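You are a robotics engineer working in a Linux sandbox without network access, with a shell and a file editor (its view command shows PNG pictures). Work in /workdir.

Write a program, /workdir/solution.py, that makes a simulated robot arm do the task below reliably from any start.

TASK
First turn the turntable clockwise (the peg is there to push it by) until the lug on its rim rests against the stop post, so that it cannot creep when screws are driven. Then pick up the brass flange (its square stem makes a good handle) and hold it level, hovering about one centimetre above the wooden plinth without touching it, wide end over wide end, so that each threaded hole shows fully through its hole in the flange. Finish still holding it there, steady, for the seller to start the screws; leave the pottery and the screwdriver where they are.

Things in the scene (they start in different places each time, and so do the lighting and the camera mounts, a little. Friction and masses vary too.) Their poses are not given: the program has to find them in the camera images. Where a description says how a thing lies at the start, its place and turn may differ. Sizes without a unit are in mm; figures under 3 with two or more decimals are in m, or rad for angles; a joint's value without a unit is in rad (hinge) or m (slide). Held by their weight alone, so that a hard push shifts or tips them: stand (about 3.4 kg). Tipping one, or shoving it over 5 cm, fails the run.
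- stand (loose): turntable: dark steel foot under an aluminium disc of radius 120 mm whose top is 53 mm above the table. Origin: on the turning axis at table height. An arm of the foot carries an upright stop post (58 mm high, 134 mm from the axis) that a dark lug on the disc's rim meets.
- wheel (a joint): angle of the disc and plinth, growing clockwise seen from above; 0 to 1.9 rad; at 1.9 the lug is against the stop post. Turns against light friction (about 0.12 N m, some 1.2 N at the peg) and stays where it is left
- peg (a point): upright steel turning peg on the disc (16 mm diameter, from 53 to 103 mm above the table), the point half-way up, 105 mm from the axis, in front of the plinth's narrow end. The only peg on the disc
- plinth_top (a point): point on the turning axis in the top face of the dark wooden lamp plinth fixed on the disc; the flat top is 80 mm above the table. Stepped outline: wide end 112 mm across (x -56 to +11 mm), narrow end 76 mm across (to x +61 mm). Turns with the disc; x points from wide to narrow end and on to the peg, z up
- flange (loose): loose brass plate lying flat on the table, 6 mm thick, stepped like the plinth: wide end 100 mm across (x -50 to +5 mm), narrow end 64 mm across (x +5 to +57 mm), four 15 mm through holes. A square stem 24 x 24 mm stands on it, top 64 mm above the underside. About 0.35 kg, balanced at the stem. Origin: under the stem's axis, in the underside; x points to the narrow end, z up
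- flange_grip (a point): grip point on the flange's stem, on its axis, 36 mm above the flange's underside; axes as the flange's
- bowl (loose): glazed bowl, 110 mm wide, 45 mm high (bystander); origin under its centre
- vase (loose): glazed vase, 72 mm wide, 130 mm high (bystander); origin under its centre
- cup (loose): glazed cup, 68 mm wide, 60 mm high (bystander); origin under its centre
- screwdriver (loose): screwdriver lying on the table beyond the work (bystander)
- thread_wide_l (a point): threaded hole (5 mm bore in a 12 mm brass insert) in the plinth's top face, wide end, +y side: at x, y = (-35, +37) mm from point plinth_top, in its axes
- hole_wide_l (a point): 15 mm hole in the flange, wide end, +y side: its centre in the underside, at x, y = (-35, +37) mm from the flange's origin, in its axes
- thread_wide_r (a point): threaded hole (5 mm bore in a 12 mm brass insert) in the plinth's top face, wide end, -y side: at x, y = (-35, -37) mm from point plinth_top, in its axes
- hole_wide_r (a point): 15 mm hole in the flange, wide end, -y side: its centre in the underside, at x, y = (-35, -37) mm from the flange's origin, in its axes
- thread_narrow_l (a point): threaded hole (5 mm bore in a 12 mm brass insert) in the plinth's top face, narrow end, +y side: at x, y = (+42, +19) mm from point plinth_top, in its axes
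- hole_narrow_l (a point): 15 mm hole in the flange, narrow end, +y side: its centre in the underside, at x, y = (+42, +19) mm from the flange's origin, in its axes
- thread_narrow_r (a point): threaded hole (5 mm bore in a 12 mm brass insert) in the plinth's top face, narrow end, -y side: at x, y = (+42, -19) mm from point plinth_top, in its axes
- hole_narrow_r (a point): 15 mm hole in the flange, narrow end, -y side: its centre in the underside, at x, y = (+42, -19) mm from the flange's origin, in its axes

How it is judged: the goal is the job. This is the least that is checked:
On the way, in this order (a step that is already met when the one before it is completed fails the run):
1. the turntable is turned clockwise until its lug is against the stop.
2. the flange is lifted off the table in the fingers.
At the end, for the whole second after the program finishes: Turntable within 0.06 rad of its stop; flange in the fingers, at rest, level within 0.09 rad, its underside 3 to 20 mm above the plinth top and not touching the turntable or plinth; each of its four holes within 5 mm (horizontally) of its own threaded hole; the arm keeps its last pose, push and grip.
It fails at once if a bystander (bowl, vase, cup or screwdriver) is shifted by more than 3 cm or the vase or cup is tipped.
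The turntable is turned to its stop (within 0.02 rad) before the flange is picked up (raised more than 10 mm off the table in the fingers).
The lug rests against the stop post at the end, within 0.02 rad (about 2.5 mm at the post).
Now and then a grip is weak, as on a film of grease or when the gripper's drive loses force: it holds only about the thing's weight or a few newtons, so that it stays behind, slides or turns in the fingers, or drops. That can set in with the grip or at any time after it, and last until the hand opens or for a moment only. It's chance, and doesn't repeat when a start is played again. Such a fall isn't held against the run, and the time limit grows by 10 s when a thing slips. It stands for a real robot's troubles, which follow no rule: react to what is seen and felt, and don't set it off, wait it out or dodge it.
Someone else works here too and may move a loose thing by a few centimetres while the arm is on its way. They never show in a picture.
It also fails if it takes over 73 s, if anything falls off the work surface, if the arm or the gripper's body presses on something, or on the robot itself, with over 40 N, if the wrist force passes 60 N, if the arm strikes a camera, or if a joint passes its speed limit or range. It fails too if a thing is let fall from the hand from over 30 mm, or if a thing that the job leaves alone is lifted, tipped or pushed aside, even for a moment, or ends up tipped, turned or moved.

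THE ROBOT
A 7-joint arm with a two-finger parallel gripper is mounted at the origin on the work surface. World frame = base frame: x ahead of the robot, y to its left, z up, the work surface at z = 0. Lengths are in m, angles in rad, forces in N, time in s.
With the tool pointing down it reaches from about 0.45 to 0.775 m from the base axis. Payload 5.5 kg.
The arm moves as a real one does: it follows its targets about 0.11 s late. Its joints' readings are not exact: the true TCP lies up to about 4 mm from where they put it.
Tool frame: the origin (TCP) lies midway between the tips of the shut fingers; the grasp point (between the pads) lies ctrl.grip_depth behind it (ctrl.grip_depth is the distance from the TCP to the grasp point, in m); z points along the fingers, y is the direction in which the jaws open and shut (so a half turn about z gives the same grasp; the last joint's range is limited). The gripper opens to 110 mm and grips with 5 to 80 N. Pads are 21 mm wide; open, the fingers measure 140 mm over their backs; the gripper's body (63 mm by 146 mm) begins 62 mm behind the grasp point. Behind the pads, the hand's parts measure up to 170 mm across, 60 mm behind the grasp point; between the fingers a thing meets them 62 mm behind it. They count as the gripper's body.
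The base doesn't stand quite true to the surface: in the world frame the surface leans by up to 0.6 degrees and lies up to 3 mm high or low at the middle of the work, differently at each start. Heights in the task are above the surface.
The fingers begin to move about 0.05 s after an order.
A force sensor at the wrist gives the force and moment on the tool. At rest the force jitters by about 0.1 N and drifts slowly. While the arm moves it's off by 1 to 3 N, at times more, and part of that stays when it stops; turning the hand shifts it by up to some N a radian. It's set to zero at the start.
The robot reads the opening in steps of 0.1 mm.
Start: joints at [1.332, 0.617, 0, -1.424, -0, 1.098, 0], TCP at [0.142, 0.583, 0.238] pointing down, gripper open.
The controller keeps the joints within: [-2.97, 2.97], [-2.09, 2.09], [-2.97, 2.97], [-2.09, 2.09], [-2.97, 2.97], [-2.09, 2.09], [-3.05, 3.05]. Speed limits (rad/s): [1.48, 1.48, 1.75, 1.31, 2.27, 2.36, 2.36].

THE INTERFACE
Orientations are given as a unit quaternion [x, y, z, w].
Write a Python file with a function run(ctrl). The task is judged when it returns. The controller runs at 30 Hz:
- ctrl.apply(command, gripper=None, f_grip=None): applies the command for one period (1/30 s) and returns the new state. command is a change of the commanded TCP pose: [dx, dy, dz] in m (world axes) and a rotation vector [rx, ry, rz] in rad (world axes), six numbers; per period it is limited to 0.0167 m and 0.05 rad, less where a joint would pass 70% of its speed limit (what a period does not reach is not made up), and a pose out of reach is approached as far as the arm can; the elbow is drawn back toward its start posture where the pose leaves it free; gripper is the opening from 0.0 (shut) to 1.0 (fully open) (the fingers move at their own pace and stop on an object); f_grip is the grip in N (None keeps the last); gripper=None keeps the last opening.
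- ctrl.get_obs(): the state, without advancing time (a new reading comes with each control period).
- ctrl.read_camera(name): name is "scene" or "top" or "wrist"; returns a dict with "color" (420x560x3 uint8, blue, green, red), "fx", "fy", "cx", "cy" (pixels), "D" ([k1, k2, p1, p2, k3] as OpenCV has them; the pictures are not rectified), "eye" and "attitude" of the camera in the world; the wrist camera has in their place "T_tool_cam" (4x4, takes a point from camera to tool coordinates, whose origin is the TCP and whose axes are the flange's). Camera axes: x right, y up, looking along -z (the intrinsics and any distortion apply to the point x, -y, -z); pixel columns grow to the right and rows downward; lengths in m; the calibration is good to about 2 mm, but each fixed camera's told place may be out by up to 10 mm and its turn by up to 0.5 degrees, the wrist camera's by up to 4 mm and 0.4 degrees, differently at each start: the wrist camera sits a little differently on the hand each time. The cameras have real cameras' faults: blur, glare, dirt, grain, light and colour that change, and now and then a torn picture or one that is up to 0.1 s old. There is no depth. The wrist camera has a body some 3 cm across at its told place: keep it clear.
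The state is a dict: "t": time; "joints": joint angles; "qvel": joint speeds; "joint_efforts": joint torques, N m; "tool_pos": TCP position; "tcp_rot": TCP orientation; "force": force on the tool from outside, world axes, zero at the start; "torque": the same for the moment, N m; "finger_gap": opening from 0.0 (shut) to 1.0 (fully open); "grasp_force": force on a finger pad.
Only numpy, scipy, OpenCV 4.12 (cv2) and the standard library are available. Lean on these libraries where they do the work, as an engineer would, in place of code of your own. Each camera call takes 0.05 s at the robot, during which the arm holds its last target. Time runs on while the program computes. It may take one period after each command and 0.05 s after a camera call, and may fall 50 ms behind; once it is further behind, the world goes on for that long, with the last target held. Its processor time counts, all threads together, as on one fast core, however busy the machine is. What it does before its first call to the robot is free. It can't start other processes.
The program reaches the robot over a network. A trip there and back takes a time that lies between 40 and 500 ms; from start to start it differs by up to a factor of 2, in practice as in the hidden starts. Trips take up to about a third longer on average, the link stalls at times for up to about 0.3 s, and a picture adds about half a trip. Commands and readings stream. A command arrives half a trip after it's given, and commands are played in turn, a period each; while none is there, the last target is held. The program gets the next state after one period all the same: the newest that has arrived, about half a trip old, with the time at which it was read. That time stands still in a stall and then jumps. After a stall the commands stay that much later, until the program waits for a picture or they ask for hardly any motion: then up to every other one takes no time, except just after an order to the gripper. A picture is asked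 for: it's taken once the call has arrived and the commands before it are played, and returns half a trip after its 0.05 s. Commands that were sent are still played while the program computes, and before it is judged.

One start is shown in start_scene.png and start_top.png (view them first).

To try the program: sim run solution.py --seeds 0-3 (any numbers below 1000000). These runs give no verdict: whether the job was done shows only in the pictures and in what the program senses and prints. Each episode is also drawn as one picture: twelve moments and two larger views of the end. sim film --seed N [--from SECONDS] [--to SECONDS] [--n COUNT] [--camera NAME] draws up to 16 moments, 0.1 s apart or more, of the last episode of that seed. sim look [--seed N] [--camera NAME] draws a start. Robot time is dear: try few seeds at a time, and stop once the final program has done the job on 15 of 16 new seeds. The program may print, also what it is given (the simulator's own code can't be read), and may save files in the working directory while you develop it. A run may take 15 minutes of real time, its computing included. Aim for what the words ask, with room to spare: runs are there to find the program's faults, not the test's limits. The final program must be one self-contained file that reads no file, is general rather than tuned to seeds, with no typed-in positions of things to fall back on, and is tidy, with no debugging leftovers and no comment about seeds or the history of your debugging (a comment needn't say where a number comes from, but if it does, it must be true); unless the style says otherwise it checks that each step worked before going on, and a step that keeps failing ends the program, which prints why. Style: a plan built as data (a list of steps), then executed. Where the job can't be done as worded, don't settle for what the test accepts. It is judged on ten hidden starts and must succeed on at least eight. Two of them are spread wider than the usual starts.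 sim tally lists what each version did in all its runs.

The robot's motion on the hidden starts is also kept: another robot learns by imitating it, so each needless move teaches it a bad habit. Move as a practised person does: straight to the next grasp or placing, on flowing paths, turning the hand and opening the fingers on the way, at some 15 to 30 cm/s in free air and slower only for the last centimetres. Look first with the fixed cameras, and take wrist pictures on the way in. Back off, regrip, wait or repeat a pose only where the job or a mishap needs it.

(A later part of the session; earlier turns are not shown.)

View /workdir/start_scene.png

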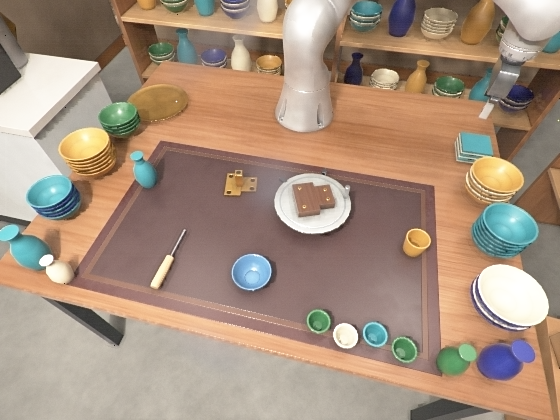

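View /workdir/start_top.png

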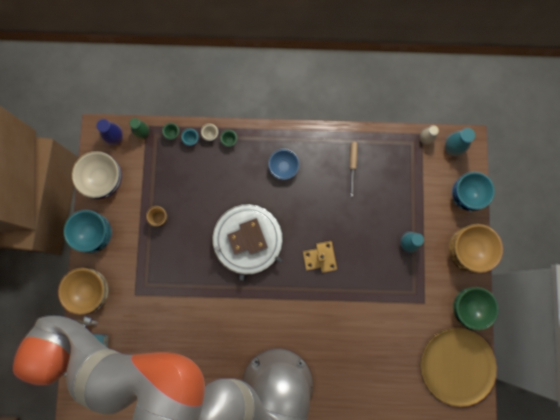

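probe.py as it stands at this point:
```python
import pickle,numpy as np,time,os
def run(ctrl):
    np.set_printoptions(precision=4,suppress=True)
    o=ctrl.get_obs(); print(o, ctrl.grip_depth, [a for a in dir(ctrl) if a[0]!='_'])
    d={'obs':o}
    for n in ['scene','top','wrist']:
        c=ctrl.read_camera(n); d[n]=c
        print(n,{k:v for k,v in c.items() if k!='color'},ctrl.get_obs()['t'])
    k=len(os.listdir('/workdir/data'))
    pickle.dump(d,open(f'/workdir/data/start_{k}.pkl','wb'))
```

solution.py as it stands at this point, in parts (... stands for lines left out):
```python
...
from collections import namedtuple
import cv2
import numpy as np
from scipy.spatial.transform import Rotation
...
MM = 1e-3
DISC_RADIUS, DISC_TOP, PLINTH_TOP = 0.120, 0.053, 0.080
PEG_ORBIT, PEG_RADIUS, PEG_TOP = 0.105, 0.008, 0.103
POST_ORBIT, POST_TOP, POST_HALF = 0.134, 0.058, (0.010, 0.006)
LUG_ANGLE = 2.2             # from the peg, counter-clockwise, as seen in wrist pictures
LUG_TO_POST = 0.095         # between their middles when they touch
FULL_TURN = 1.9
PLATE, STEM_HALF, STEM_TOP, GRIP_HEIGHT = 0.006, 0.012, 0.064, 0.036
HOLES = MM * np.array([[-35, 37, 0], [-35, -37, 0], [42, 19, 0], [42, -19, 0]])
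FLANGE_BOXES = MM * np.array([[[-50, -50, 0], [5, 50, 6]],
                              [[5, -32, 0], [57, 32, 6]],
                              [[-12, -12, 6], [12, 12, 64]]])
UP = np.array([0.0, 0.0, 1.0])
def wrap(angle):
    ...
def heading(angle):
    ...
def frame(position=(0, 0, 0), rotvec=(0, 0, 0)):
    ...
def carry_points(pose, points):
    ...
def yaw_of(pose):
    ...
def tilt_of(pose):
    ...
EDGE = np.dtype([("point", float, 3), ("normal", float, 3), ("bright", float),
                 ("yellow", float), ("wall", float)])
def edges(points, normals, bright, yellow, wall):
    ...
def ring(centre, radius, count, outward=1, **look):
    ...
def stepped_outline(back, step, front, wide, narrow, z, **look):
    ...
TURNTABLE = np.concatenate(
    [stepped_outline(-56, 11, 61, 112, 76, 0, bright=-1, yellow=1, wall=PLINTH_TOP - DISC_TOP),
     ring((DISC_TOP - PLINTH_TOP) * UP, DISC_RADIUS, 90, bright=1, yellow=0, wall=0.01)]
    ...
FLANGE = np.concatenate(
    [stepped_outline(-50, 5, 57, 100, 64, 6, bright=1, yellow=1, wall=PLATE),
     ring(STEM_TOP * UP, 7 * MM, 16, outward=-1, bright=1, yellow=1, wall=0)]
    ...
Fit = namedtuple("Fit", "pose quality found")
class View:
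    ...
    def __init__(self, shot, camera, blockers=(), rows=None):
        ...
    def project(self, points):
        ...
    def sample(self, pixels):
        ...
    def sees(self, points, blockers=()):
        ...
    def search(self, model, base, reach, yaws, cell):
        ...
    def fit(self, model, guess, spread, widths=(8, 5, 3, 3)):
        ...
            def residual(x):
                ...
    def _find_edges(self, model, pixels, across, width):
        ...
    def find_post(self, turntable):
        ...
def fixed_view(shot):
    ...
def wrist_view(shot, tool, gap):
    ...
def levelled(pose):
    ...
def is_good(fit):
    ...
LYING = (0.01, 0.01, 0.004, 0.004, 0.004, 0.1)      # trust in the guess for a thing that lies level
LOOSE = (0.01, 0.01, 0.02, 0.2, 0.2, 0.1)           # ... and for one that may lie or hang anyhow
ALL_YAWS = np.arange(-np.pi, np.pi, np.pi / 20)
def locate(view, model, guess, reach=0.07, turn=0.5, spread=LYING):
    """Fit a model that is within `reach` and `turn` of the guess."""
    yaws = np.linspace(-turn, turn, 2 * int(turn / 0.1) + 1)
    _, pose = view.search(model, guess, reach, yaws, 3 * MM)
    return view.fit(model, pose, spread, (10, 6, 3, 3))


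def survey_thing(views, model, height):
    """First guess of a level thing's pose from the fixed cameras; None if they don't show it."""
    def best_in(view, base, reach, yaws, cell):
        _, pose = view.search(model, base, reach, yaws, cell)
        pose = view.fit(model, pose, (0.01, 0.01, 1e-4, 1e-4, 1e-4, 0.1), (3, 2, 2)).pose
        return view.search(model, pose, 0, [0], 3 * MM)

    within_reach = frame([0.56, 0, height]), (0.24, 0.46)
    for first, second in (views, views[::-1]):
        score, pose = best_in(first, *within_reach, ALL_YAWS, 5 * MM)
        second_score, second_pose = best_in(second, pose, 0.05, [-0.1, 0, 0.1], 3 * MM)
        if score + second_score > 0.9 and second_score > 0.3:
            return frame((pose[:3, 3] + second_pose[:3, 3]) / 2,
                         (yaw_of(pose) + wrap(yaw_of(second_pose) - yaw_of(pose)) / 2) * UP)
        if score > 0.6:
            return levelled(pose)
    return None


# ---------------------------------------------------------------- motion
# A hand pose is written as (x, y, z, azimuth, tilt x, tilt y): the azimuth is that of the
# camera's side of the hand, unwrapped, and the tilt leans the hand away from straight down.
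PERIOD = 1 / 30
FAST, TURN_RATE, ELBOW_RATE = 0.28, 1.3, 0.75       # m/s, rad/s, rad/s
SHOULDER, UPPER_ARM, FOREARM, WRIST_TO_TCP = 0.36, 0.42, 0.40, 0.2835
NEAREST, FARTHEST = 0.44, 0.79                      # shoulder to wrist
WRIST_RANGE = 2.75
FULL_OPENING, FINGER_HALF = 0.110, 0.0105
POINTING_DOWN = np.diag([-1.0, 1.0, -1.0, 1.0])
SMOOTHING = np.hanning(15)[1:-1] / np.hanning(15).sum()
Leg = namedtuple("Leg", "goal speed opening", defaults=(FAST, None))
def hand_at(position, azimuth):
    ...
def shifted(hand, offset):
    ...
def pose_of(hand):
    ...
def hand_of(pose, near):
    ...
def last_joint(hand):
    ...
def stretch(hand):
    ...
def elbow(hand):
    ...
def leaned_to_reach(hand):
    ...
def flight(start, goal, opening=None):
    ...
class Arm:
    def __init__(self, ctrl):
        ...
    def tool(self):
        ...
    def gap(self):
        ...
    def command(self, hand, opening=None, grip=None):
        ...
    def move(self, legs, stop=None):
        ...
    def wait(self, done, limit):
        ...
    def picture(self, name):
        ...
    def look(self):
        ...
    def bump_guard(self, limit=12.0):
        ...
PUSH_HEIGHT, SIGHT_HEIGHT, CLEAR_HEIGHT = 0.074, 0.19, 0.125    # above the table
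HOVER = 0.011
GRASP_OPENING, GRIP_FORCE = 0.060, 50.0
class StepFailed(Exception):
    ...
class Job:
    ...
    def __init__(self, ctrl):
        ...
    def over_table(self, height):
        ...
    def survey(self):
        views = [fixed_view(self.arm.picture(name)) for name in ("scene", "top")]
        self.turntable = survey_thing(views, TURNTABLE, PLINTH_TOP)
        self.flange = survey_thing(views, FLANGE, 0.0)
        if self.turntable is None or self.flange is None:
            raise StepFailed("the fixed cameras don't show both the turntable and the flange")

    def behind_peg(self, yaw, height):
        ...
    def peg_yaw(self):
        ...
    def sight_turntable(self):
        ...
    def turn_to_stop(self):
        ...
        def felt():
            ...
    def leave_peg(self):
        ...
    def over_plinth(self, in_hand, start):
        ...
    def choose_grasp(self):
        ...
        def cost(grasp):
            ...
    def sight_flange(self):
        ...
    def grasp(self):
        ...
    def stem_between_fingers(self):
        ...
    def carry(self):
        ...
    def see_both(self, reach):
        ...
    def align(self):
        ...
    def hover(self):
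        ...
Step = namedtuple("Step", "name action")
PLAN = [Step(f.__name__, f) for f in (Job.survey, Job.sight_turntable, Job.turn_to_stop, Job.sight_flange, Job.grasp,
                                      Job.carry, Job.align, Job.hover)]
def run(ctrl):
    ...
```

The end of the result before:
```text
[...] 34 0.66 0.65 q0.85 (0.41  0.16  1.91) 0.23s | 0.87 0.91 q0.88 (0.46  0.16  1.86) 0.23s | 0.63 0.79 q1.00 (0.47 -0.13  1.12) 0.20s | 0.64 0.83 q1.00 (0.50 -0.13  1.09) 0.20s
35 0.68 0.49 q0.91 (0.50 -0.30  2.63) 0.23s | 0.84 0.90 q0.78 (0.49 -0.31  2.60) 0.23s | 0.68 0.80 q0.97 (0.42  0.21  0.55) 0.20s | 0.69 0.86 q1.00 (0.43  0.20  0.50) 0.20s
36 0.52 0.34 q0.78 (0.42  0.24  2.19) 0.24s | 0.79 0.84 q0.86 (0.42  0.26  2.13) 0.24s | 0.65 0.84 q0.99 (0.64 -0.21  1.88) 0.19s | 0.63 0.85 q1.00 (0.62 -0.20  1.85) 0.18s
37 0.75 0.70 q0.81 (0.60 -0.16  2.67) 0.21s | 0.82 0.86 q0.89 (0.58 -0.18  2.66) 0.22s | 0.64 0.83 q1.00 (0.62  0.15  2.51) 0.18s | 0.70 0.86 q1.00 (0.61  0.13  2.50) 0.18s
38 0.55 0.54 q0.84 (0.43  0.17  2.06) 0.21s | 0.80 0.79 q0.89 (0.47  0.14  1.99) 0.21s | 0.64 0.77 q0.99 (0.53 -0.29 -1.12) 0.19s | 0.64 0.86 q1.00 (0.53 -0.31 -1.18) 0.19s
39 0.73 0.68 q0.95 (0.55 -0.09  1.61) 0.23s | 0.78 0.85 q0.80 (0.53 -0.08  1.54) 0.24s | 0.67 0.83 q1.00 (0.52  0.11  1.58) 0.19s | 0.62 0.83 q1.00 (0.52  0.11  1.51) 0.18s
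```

```bash
cd /workdir; python3 - <<'E'
s=open('solution.py').read()
a=s.index("def survey_thing");b=s.index("# ---------------------------------------------------------------- motion")
s=s[:a]+'''def survey_thing(view, model, height):
    """First guess of a level thing's pose within the arm's reach; None if the view doesn't show it."""
    _, pose = view.search(model, frame([0.56, 0, height]), (0.24, 0.46), ALL_YAWS, 5 * MM)
    pose = view.fit(model, pose, (0.01, 0.01, 1e-4, 1e-4, 1e-4, 0.1), (3, 2, 2)).pose
    score, _ = view.search(model, pose, 0, [0], 3 * MM)
    return levelled(pose) if score > 0.55 else None


'''+s[b:]
a=s.index("        views = [fixed_view");b=s.index("        if self.turntable is None or")
s=s[:a]+'''        view = fixed_view(self.arm.picture("top"))
        self.turntable = survey_thing(view, TURNTABLE, PLINTH_TOP)
        self.flange = survey_thing(view, FLANGE, 0.0)
'''+s[b:]
open('solution.py','w').write(s)
E
cat > dev.py <<'E'
import sys,os,pickle,numpy as np
sys.path.insert(0,'/workdir')
import importlib.util
spec=importlib.util.spec_from_file_location('sol','/workdir/solution.py');S=importlib.util.module_from_spec(spec);spec.loader.exec_module(S)
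np.set_printoptions(precision=4,suppress=True,linewidth=200)
HOOK=None
class Spy:
    def __init__(s,c): s.c=c;s.grip_depth=c.grip_depth;s.log=[];s.pics=[];s.fits=[];s.step='';s.n=0
    def get_obs(s): return s.c.get_obs()
    def apply(s,cmd,g=None,f=None):
        s.n+=1
        if HOOK: cmd,g,f=HOOK(s,cmd,g,f)
        o=s.c.apply(cmd,g,f);s.log.append((s.step,np.array(cmd),g,o));return o
    def read_camera(s,n):
        c=s.c.read_camera(n);s.pics.append((s.step,n,c,s.c.get_obs()));return c
def run(ctrl):
    spy=Spy(ctrl)
    fit=S.View.fit;post=S.View.find_post
    def f(v,m,g,*a,**k):
        r=fit(v,m,g,*a,**k);nm='F' if m is S.FLANGE else 'T'
        spy.fits.append((len(spy.pics)-1,nm,g,tuple(r),list(v.blockers)))
        if len([x for x in spy.fits if x[0]==len(spy.pics)-1])<4:
          print('     fit',nm,(r.pose[:3,3]*1000).round(1),'yaw %.3f tilt %.3f q %.2f n %d'%(S.yaw_of(r.pose),S.tilt_of(r.pose),r.quality,r.found))
        return r
    def p(v,t):
        r=post(v,t);print('     post',r);return r
    S.View.fit=f;S.View.find_post=p
    def traced(name,fn):
        def g(job):
            spy.step=name;spy.n=0;print('%.2f'%ctrl.get_obs()['t'],name);return fn(job)
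        return g
    for i,st in enumerate(S.PLAN): S.PLAN[i]=st._replace(action=traced(st.name,st.action))
    try: S.run(spy)
    finally:
        print('%.2f end'%ctrl.get_obs()['t'])
        k=len([x for x in os.listdir('/workdir/data') if x.startswith('run')])
        while True:
            try: fh=open(f'/workdir/data/run{k:03d}.pkl','xb');break
            except FileExistsError: k+=1
        pickle.dump((spy.log,spy.pics,spy.fits),fh);fh.close();print('saved run',k)
E
cat > show.py <<'E'
import sys,pickle
from solution import *
def toolpose(o): return frame(o['tool_pos'],Rotation.from_quat(o['tcp_rot']).as_rotvec())
def load(k): return pickle.load(open(f'data/run{int(k):03d}.pkl','rb'))
def tiles(k):
    log,pics,fits=load(k);out=[]
    for i,(st,n,c,o) in enumerate(pics):
        if n!='wrist':continue
        v=wrist_view(c,toolpose(o),o['finger_gap']*.11);im=c['color'].copy()
        fs=[f for f in fits if f[0]==i]
        if len(fs)>3: fs=[max(fs,key=lambda f:f[3][2])]
        for _,nm,g,r,b in fs:
            v.blockers=b;P=carry_points(r[0],(FLANGE if nm=='F' else TURNTABLE)['point'])
            for p in v.project(P)[v.sees(P)]: cv2.circle(im,tuple(np.int32(p*8+.5)),4,(255,0,0) if nm=='F' else (0,200,0),-1,cv2.LINE_AA,3)
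        cv2.putText(im,f'{k} {st}',(5,412),0,.6,(0,255,255),1);out.append(im)
    return out
if __name__=='__main__':
    t=sum([tiles(k) for k in sys.argv[1:]],[])
    while len(t)%4:t.append(t[0]*0)
    cv2.imwrite('m.png',np.vstack([np.hstack(t[i:i+4]) for i in range(0,len(t),4)]))
E
sim run dev.py --seeds 0-2; python3 show.py 0 1 2
```

View /workdir/m.png

```text
seed 0: ran (8.42 s, 0.48 s of it while the program computed)
  peaks (forces smoothed over 0.04 s; joint_speed as a share of its limit): {'wrist_N': 5.11, 'joint_speed': 0.41}
  printed:
    0.00 survey
         fit T [556.3 105.6  80. ] yaw 1.728 tilt 0.000 q 0.93 n 283
         fit F [ 525.9 -219.     0. ] yaw 2.074 tilt 0.000 q 1.00 n 232
    0.53 sight_turntable
         fit T [549.8 103.2  84.1] yaw 1.722 tilt 0.001 q 0.79 n 99
         post 1.408
    3.17 turn_to_stop
    turn_to_stop the stop was not felt
    7.06 end
    saved run 1
seed 1: ran (8.64 s, 0.47 s of it while the program computed)
  peaks (forces smoothed over 0.04 s; joint_speed as a share of its limit): {'wrist_N': 4.39, 'joint_speed': 0.46}
  printed:
    0.00 survey
         fit T [532.8 -50.6  80. ] yaw 2.132 tilt 0.000 q 1.00 n 303
         fit F [436.1 240.8  -0. ] yaw 1.937 tilt 0.000 q 1.00 n 231
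    0.52 sight_turntable
         fit T [541.3 -68.8  81.3] yaw 2.131 tilt 0.001 q 0.89 n 84
         post 1.076
    3.65 turn_to_stop
    turn_to_stop the stop was not felt
    7.28 end
    saved run 2
seed 2: ran (5.52 s, 0.47 s of it while the program computed)
  peaks (forces smoothed over 0.04 s; joint_speed as a share of its limit): {'wrist_N': 4.44, 'joint_speed': 0.37}
  printed:
    0.00 survey
         fit T [508.3 158.3  80. ] yaw 1.249 tilt 0.000 q 0.90 n 273
         fit F [595.2 -56.9  -0. ] yaw 0.299 tilt 0.000 q 1.00 n 232
    0.50 sight_turntable
         fit T [492.1 155.2  79.5] yaw 1.243 tilt 0.003 q 0.79 n 87
         post 0.884
    2.93 turn_to_stop
    turn_to_stop the fingers met something short of the stop
    4.17 end
    saved run 0
seed 0 drawn, picture: /workdir/pics/film_6_0.png
seed 1 drawn, picture: /workdir/pics/film_6_1.png
seed 2 drawn, picture: /workdir/pics/film_6_2.png
3 run
```

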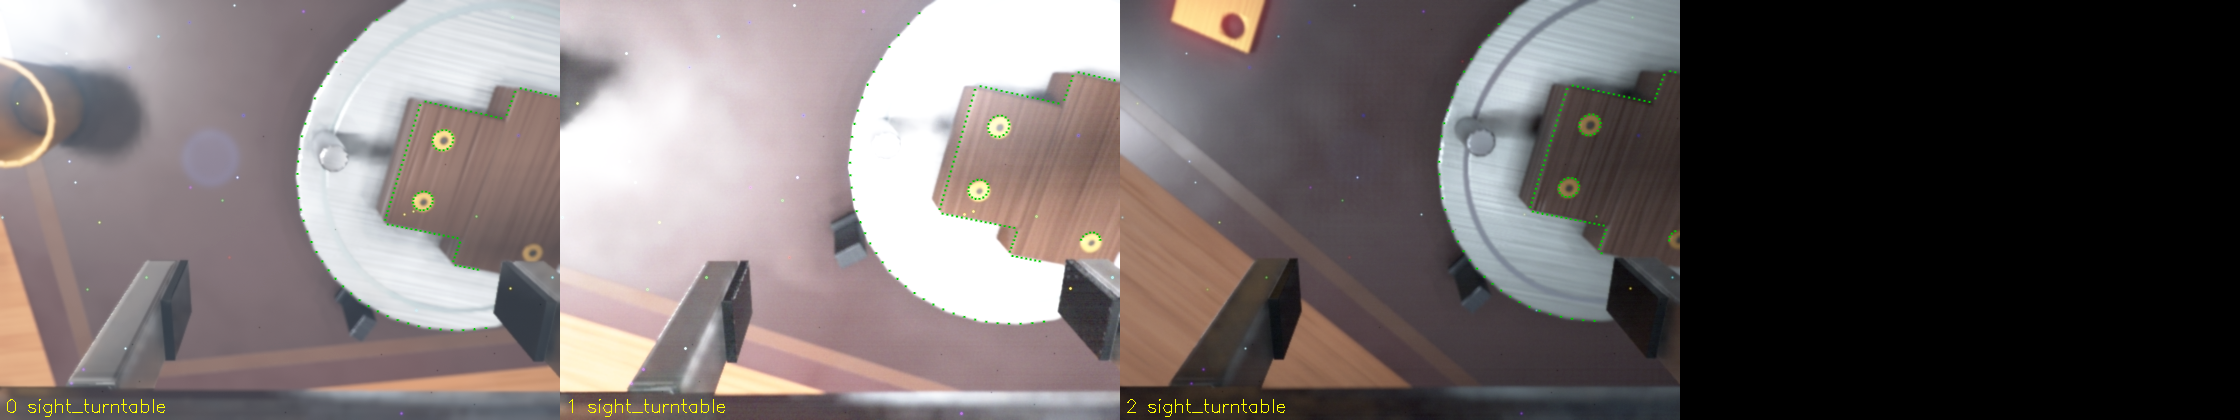

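```bash
cd /workdir; cat > ftrace.py <<'E'
from show import *
np.set_printoptions(precision=2,suppress=True,linewidth=200)
for k in sys.argv[1:]:
    log,pics,fits=load(k);print('run',k)
    T=[f for f in fits if f[1]=='T'][1][3][0]
    for i,(st,cmd,g,o) in enumerate([l for l in log if 'turn_to' in l[0] or 'turn to' in l[0]]):
        P=toolpose(o);d=P[:3,3]-T[:3,3]
        if i%2==0:print('%.2f ang %.3f r %.1f z %.1f v %.0f'%(o['t'],np.arctan2(d[1],d[0])-np.arctan2(.0185,.105),1000*np.hypot(*d[:2]),1000*P[2,3],np.linalg.norm(cmd[:3])*3e4),o['force']@P[:3,:3],o['torque']@P[:3,:3]*10)
E
python3 ftrace.py 1 2 0
```

View /workdir/pics/film_6_0.png

```text
run 1
3.20 ang 1.863 r 105.6 z 190.0 v 2 [-0.55 -0.29  0.26] [ 0.15 -0.28 -0.05]
3.27 ang 1.863 r 105.6 z 190.0 v 20 [-0.69 -0.13  0.07] [-0.03 -0.3  -0.02]
3.33 ang 1.863 r 105.6 z 189.8 v 64 [-0.62 -0.41 -0.16] [ 0.09 -0.22 -0.08]
3.40 ang 1.863 r 105.6 z 188.8 v 126 [ 0.01 -0.48 -1.49] [ 0.05 -0.17 -0.02]
3.47 ang 1.863 r 105.7 z 185.4 v 181 [-0.22 -0.09 -2.14] [-0.03 -0.13  0.05]
3.52 ang 1.865 r 105.8 z 179.5 v 208 [-1.05 -0.47 -1.29] [ 0.08 -0.18 -0.09]
3.60 ang 1.869 r 105.9 z 168.0 v 204 [ 0.41 -0.02  0.21] [ 0.21 -0.16  0.01]
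3.67 ang 1.873 r 106.2 z 155.1 v 188 [ 0.48 -0.37  0.06] [ 0.15 -0.02  0.  ]
3.73 ang 1.876 r 106.3 z 143.4 v 173 [ 1.1  -0.18  0.24] [ 0.13 -0.05 -0.01]
3.80 ang 1.877 r 106.5 z 128.9 v 161 [-0.51 -1.26 -0.3 ] [ 0.16  0.02 -0.1 ]
3.86 ang 1.875 r 106.6 z 118.4 v 145 [-0.47 -0.5   0.74] [0.17 0.06 0.01]
3.93 ang 1.870 r 106.6 z 105.9 v 119 [0.73 0.58 1.53] [ 0.06  0.1  -0.02]
4.00 ang 1.859 r 106.6 z 96.0 v 99 [1.25 0.57 1.13] [ 0.1   0.3  -0.07]
4.06 ang 1.840 r 106.4 z 88.8 v 105 [ 0.61 -1.14  0.17] [ 0.23  0.47 -0.15]
4.13 ang 1.798 r 106.3 z 82.4 v 116 [ 1.37 -3.23  1.89] [ 0.24  0.57 -0.19]
4.20 ang 1.741 r 106.1 z 79.5 v 119 [-0.39 -1.74  0.05] [ 0.08  0.35 -0.11]
4.26 ang 1.683 r 106.0 z 78.5 v 119 [ 1.17 -1.75 -0.91] [ 0.15  1.   -0.09]
4.33 ang 1.609 r 106.0 z 78.2 v 119 [ 2.59  1.12 -1.95] [-2.5   3.26 -0.22]
4.39 ang 1.534 r 106.1 z 78.1 v 119 [ 2.95  3.15 -1.51] [-4.06  3.36 -0.38]
4.46 ang 1.459 r 106.1 z 78.1 v 119 [0.74 1.9  0.74] [-2.68  4.15 -0.25]
4.53 ang 1.374 r 106.2 z 78.1 v 119 [1.07 3.85 0.03] [-5.21  3.72 -0.38]
4.59 ang 1.309 r 106.2 z 78.1 v 119 [0.94 2.45 0.68] [-5.47  3.82 -0.42]
4.67 ang 1.224 r 106.2 z 78.1 v 119 [0.95 1.29 0.45] [-5.84  3.88 -0.37]
4.73 ang 1.149 r 106.2 z 78.2 v 119 [ 0.41  2.14 -1.24] [-5.61  3.83 -0.45]
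4.80 ang 1.074 r 106.2 z 78.2 v 119 [1.7  1.17 0.29] [-4.96  3.76 -0.39]
4.87 ang 0.999 r 106.2 z 78.2 v 119 [ 0.4   1.79 -0.64] [-4.88  3.74 -0.37]
4.93 ang 0.924 r 106.2 z 78.2 v 118 [ 1.21  4.18 -0.63] [-5.42  3.74 -0.43]
5.00 ang 0.851 r 106.2 z 78.2 v 115 [-1.46  1.59  0.25] [-3.9   2.28 -0.3 ]
5.06 ang 0.790 r 106.2 z 78.1 v 108 [0.58 1.22 1.17] [-4.81  3.81 -0.47]
5.12 ang 0.720 r 106.2 z 78.1 v 96 [2.26 0.29 1.82] [-4.79  3.51 -0.36]
5.20 ang 0.642 r 106.3 z 78.1 v 81 [-0.98  1.01  1.94] [-4.11  3.14 -0.37]
5.26 ang 0.586 r 106.3 z 78.1 v 67 [-0.92  0.96  0.44] [-2.94  2.69 -0.28]
5.33 ang 0.523 r 106.4 z 78.1 v 55 [-0.05  0.54  1.68] [-1.58  2.49 -0.16]
5.40 ang 0.476 r 106.4 z 78.1 v 45 [ 1.01 -0.4   2.12] [-0.43  2.03 -0.12]
5.46 ang 0.442 r 106.4 z 78.1 v 35 [ 0.06 -1.31  0.34] [ 0.59  2.08 -0.03]
5.53 ang 0.407 r 106.4 z 78.1 v 26 [-0.48 -0.73  0.15] [1.06 2.04 0.  ]
5.59 ang 0.385 r 106.4 z 78.1 v 18 [ 0.61 -1.58  0.33] [ 1.44  1.86 -0.05]
5.67 ang 0.363 r 106.4 z 78.1 v 13 [-0.41 -0.38  0.32] [ 1.49  1.76 -0.04]
5.73 ang 0.349 r 106.4 z 78.1 v 12 [-0.9  -0.42  0.11] [ 1.3   1.71 -0.06]
5.79 ang 0.340 r 106.4 z 78.1 v 12 [-0.49 -0.69  0.67] [ 0.63  2.05 -0.05]
5.87 ang 0.330 r 106.4 z 78.1 v 12 [-0.23 -0.32  1.01] [ 0.2   2.13 -0.07]
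5.93 ang 0.323 r 106.4 z 78.1 v 12 [2.09 0.16 1.08] [ 0.2   7.28 -0.22]
6.00 ang 0.317 r 106.4 z 78.1 v 12 [3.17 0.27 0.86] [ 0.07  7.6  -0.15]
6.07 ang 0.310 r 106.4 z 78.1 v 12 [ 3.36 -0.22  1.05] [-0.02  7.53 -0.18]
6.13 ang 0.302 r 106.3 z 78.1 v 12 [ 2.95 -0.75  1.44] [ 0.03  7.39 -0.19]
6.19 ang 0.296 r 106.3 z 78.1 v 12 [ 2.53 -0.48  1.18] [ 0.08  7.36 -0.18]
6.27 ang 0.287 r 106.3 z 78.1 v 12 [ 2.6  -1.04  1.4 ] [ 0.2   7.39 -0.16]
6.33 ang 0.281 r 106.3 z 78.1 v 12 [ 2.82 -0.95  0.62] [ 0.33  7.5  -0.16]
6.40 ang 0.272 r 106.3 z 78.1 v 12 [ 2.84 -0.58  1.34] [ 0.46  7.4  -0.16]
6.47 ang 0.265 r 106.3 z 78.1 v 12 [ 2.79 -1.16  0.9 ] [ 0.66  7.46 -0.14]
6.53 ang 0.257 r 106.3 z 78.1 v 12 [ 2.48 -1.47  0.83] [ 0.89  7.39 -0.19]
6.60 ang 0.250 r 106.3 z 78.1 v 12 [ 2.67 -1.2   1.01] [ 1.04  7.39 -0.15]
6.66 ang 0.243 r 106.4 z 78.1 v 12 [ 2.86 -0.24  0.9 ] [ 1.16  7.53 -0.17]
6.72 ang 0.236 r 106.4 z 78.1 v 12 [ 2.92 -0.63  0.69] [ 1.27  7.48 -0.03]
6.80 ang 0.227 r 106.4 z 78.1 v 10 [ 2.88 -1.61  1.06] [ 1.69  7.5  -0.08]
6.86 ang 0.221 r 106.4 z 78.1 v 7 [ 2.79 -1.12  0.55] [ 1.7   7.5  -0.06]
6.93 ang 0.213 r 106.5 z 78.1 v 3 [ 3.07 -1.34  0.25] [ 1.87  7.36 -0.06]
6.99 ang 0.209 r 106.5 z 78.1 v 1 [ 2.77 -1.38  0.53] [ 2.01  7.29 -0.06]
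7.06 ang 0.205 r 106.5 z 78.1 v 0 [ 2.73 -1.66  0.58] [ 2.15  7.32 -0.09]
run 2
3.68 ang 2.254 r 124.6 z 190.0 v 2 [-0.46  0.24  0.17] [-0.02 -0.09  0.05]
3.75 ang 2.254 r 124.6 z 190.0 v 20 [-0.51  0.23  0.14] [ 0.07 -0.05  0.09]
3.81 ang 2.254 r 124.5 z 190.0 v 64 [-0.39  0.39  0.01] [-0.03 -0.06  0.08]
3.88 ang 2.254 r 124.3 z 189.2 v 126 [-0.07  0.68 -0.8 ] [-0.17 -0.07  0.08]
3.94 ang 2.255 r 123.7 z 187.1 v 181 [ 0.54  0.87 -0.19] [-0.21 -0.02  0.06]
4.02 ang 2.258 r 121.8 z 180.9 v 210 [ 0.04  1.47 -1.23] [-0.37 -0.02  0.09]
4.08 ang 2.262 r 119.6 z 173.0 v 209 [-0.43  1.43 -1.54] [-0.24 -0.12  0.12]
4.14 ang 2.269 r 116.3 z 161.2 v 193 [-1.11  0.4  -1.77] [-0.04 -0.08  0.05]
4.22 ang 2.277 r 112.5 z 146.4 v 176 [ 0.33 -0.93  0.11] [0.23 0.   0.06]
4.28 ang 2.283 r 109.7 z 133.4 v 164 [-0.39 -0.32  0.65] [0.37 0.09 0.13]
4.35 ang 2.285 r 107.9 z 121.2 v 152 [-0.22 -1.33 -0.41] [0.42 0.02 0.11]
4.42 ang 2.282 r 107.0 z 109.7 v 129 [ 0.28 -0.89 -0.18] [ 0.25  0.13 -0.01]
4.48 ang 2.275 r 106.7 z 99.1 v 104 [0.18 0.32 0.03] [ 0.19  0.17 -0.07]
4.55 ang 2.261 r 106.6 z 89.8 v 100 [-0.88 -0.87 -0.09] [ 0.02  0.35 -0.02]
4.62 ang 2.233 r 106.5 z 82.7 v 112 [ 0.64 -0.16  0.8 ] [ 0.03  0.64 -0.16]
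4.68 ang 2.188 r 106.3 z 78.3 v 119 [ 1.35 -1.22  1.78] [ 0.01  0.55 -0.09]
4.75 ang 2.126 r 106.1 z 76.1 v 119 [ 0.15 -0.03 -0.14] [-0.06  0.38 -0.07]
4.82 ang 2.057 r 106.0 z 75.4 v 119 [ 2.85  1.08 -0.51] [-1.2   3.5  -0.15]
4.88 ang 1.982 r 106.0 z 75.2 v 119 [ 2.39  0.96 -0.78] [-2.26  3.84 -0.09]
4.95 ang 1.907 r 106.0 z 75.2 v 119 [4.02 0.83 0.64] [-2.3   3.73 -0.06]
5.02 ang 1.832 r 106.1 z 75.2 v 119 [ 3.17  0.8  -1.15] [-2.88  3.94 -0.07]
5.08 ang 1.757 r 106.1 z 75.2 v 119 [3.35 3.32 0.37] [-3.59  3.94 -0.19]
5.15 ang 1.682 r 106.1 z 75.2 v 119 [ 2.45  1.68 -0.16] [-3.96  3.97 -0.22]
5.22 ang 1.607 r 106.1 z 75.2 v 115 [2.46 3.58 0.93] [-4.23  3.97 -0.19]
5.28 ang 1.532 r 106.1 z 75.2 v 108 [3.27 1.5  1.44] [-4.46  3.91 -0.23]
5.35 ang 1.458 r 106.2 z 75.2 v 97 [2.74 0.66 0.22] [-4.3   3.76 -0.32]
5.42 ang 1.388 r 106.2 z 75.2 v 82 [2.29 1.77 2.2 ] [-4.04  3.47 -0.22]
5.48 ang 1.323 r 106.3 z 75.2 v 67 [2.15 2.45 0.34] [-3.8   3.15 -0.19]
5.55 ang 1.266 r 106.4 z 75.2 v 55 [ 0.46  2.05 -0.52] [-3.56  2.83 -0.16]
5.62 ang 1.218 r 106.5 z 75.2 v 44 [2.69 2.75 0.66] [-3.54  2.77 -0.22]
5.68 ang 1.179 r 106.6 z 75.2 v 34 [1.9  2.43 1.44] [-3.6   2.74 -0.22]
5.75 ang 1.147 r 106.6 z 75.2 v 24 [2.34 3.25 1.  ] [-3.35  2.67 -0.25]
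5.82 ang 1.122 r 106.7 z 75.2 v 17 [2.31 1.49 1.18] [-3.29  2.54 -0.31]
5.88 ang 1.103 r 106.7 z 75.2 v 13 [2.16 1.75 0.73] [-3.32  2.51 -0.2 ]
5.94 ang 1.091 r 106.7 z 75.2 v 12 [2.4  1.71 0.55] [-3.29  2.49 -0.22]
6.02 ang 1.079 r 106.6 z 75.2 v 12 [2.6  1.89 0.26] [-3.32  2.6  -0.23]
6.08 ang 1.072 r 106.6 z 75.2 v 12 [ 1.65  1.52 -0.45] [-3.34  2.68 -0.19]
6.15 ang 1.063 r 106.6 z 75.2 v 12 [2.29 1.98 0.32] [-3.46  2.67 -0.24]
6.22 ang 1.056 r 106.5 z 75.2 v 12 [ 2.81  2.04 -0.47] [-3.42  2.76 -0.3 ]
6.28 ang 1.048 r 106.5 z 75.2 v 12 [2.5  1.68 0.23] [-3.45  2.7  -0.26]
6.35 ang 1.041 r 106.5 z 75.2 v 12 [2.78 1.47 0.41] [-3.59  2.74 -0.32]
6.42 ang 1.034 r 106.5 z 75.2 v 12 [ 4.66  1.33 -1.27] [-2.27  6.61 -0.3 ]
6.48 ang 1.027 r 106.4 z 75.2 v 12 [ 4.03  0.67 -0.7 ] [-1.49  6.37 -0.14]
6.55 ang 1.019 r 106.4 z 75.2 v 12 [ 4.45  1.06 -1.57] [-0.93  6.42 -0.02]
6.62 ang 1.012 r 106.4 z 75.2 v 12 [ 4.3   0.6  -0.93] [-0.54  6.48 -0.12]
6.68 ang 1.004 r 106.4 z 75.2 v 12 [ 4.39 -0.48 -1.49] [-0.22  6.41 -0.1 ]
6.75 ang 0.997 r 106.4 z 75.2 v 12 [ 4.    0.04 -1.69] [ 0.05  6.45 -0.09]
6.82 ang 0.989 r 106.4 z 75.2 v 12 [ 4.27  0.12 -0.71] [ 0.29  6.41 -0.06]
6.88 ang 0.982 r 106.4 z 75.2 v 12 [ 4.04  0.05 -1.26] [ 0.52  6.47 -0.04]
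6.95 ang 0.974 r 106.5 z 75.2 v 11 [ 4.79 -0.39 -1.79] [ 0.68  6.43 -0.06]
7.02 ang 0.967 r 106.5 z 75.2 v 9 [ 3.91 -0.46 -1.62] [0.85 6.4  0.04]
7.08 ang 0.960 r 106.5 z 75.2 v 6 [ 4.04 -0.63 -1.77] [ 1.03  6.33 -0.04]
7.15 ang 0.953 r 106.6 z 75.2 v 3 [ 4.6  -0.35 -1.81] [ 1.24  6.26 -0.04]
7.22 ang 0.948 r 106.6 z 75.2 v 1 [ 4.11 -0.76 -1.48] [ 1.3   6.21 -0.1 ]
7.28 ang 0.945 r 106.6 z 75.2 v 0 [ 3.9  -1.13 -1.65] [ 1.17  6.31 -0.06]
run 0
2.98 ang 1.300 r 110.0 z 190.0 v 2 [-0.02 -0.17 -0.2 ] [-0.01 -0.05 -0.05]
3.04 ang 1.300 r 110.1 z 190.0 v 20 [ 0.   -0.11 -0.27] [-0.2   0.01 -0.02]
3.11 ang 1.300 r 110.1 z 189.8 v 64 [-0.16 -0.13 -0.61] [-0.08 -0.11 -0.02]
3.17 ang 1.301 r 110.0 z 189.0 v 126 [-0.45 -0.1  -1.47] [-0.14 -0.1   0.02]
3.24 ang 1.306 r 109.8 z 185.4 v 181 [-0.63 -1.05 -1.65] [-0.11 -0.25 -0.03]
3.31 ang 1.316 r 109.5 z 178.7 v 210 [-0.97 -1.4  -2.72] [-0.25 -0.27 -0.03]
3.38 ang 1.332 r 108.9 z 168.2 v 209 [ 0.46 -0.82 -2.58] [-0.14 -0.21  0.06]
3.44 ang 1.353 r 108.2 z 155.5 v 194 [ 0.84  0.32 -1.54] [-0.02 -0.09 -0.08]
3.51 ang 1.372 r 107.6 z 142.0 v 177 [-0.45  0.39 -0.91] [-0.02  0.13 -0.02]
3.57 ang 1.385 r 107.2 z 130.5 v 165 [0.59 0.73 0.01] [ 0.11  0.26 -0.08]
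3.64 ang 1.392 r 106.8 z 116.7 v 153 [ 0.67 -1.99 -0.61] [0.07 0.15 0.01]
3.70 ang 1.392 r 106.7 z 106.8 v 130 [ 0.03 -1.51 -0.09] [ 0.04  0.15 -0.02]
3.77 ang 1.386 r 106.6 z 96.3 v 104 [1.97 0.61 0.7 ] [-0.01  0.28 -0.09]
3.84 ang 1.367 r 106.5 z 86.2 v 100 [ 1.83 -0.43 -0.16] [-0.05  0.46 -0.11]
3.91 ang 1.335 r 106.3 z 79.6 v 112 [ 1.83  1.02 -0.03] [-0.01  0.62 -0.2 ]
3.98 ang 1.285 r 106.1 z 75.8 v 119 [1.13 0.78 1.35] [-0.1   0.51 -0.06]
4.03 ang 1.229 r 106.0 z 74.2 v 119 [-1.59 -0.04  1.63] [-0.09  0.28  0.01]
4.11 ang 1.149 r 106.1 z 73.7 v 119 [ 2.2   0.57 -1.51] [-2.74  2.99 -0.19]
4.17 ang 1.074 r 106.2 z 73.6 v 119 [ 5.29  1.2  -1.09] [-4.3   3.72 -0.35]
```

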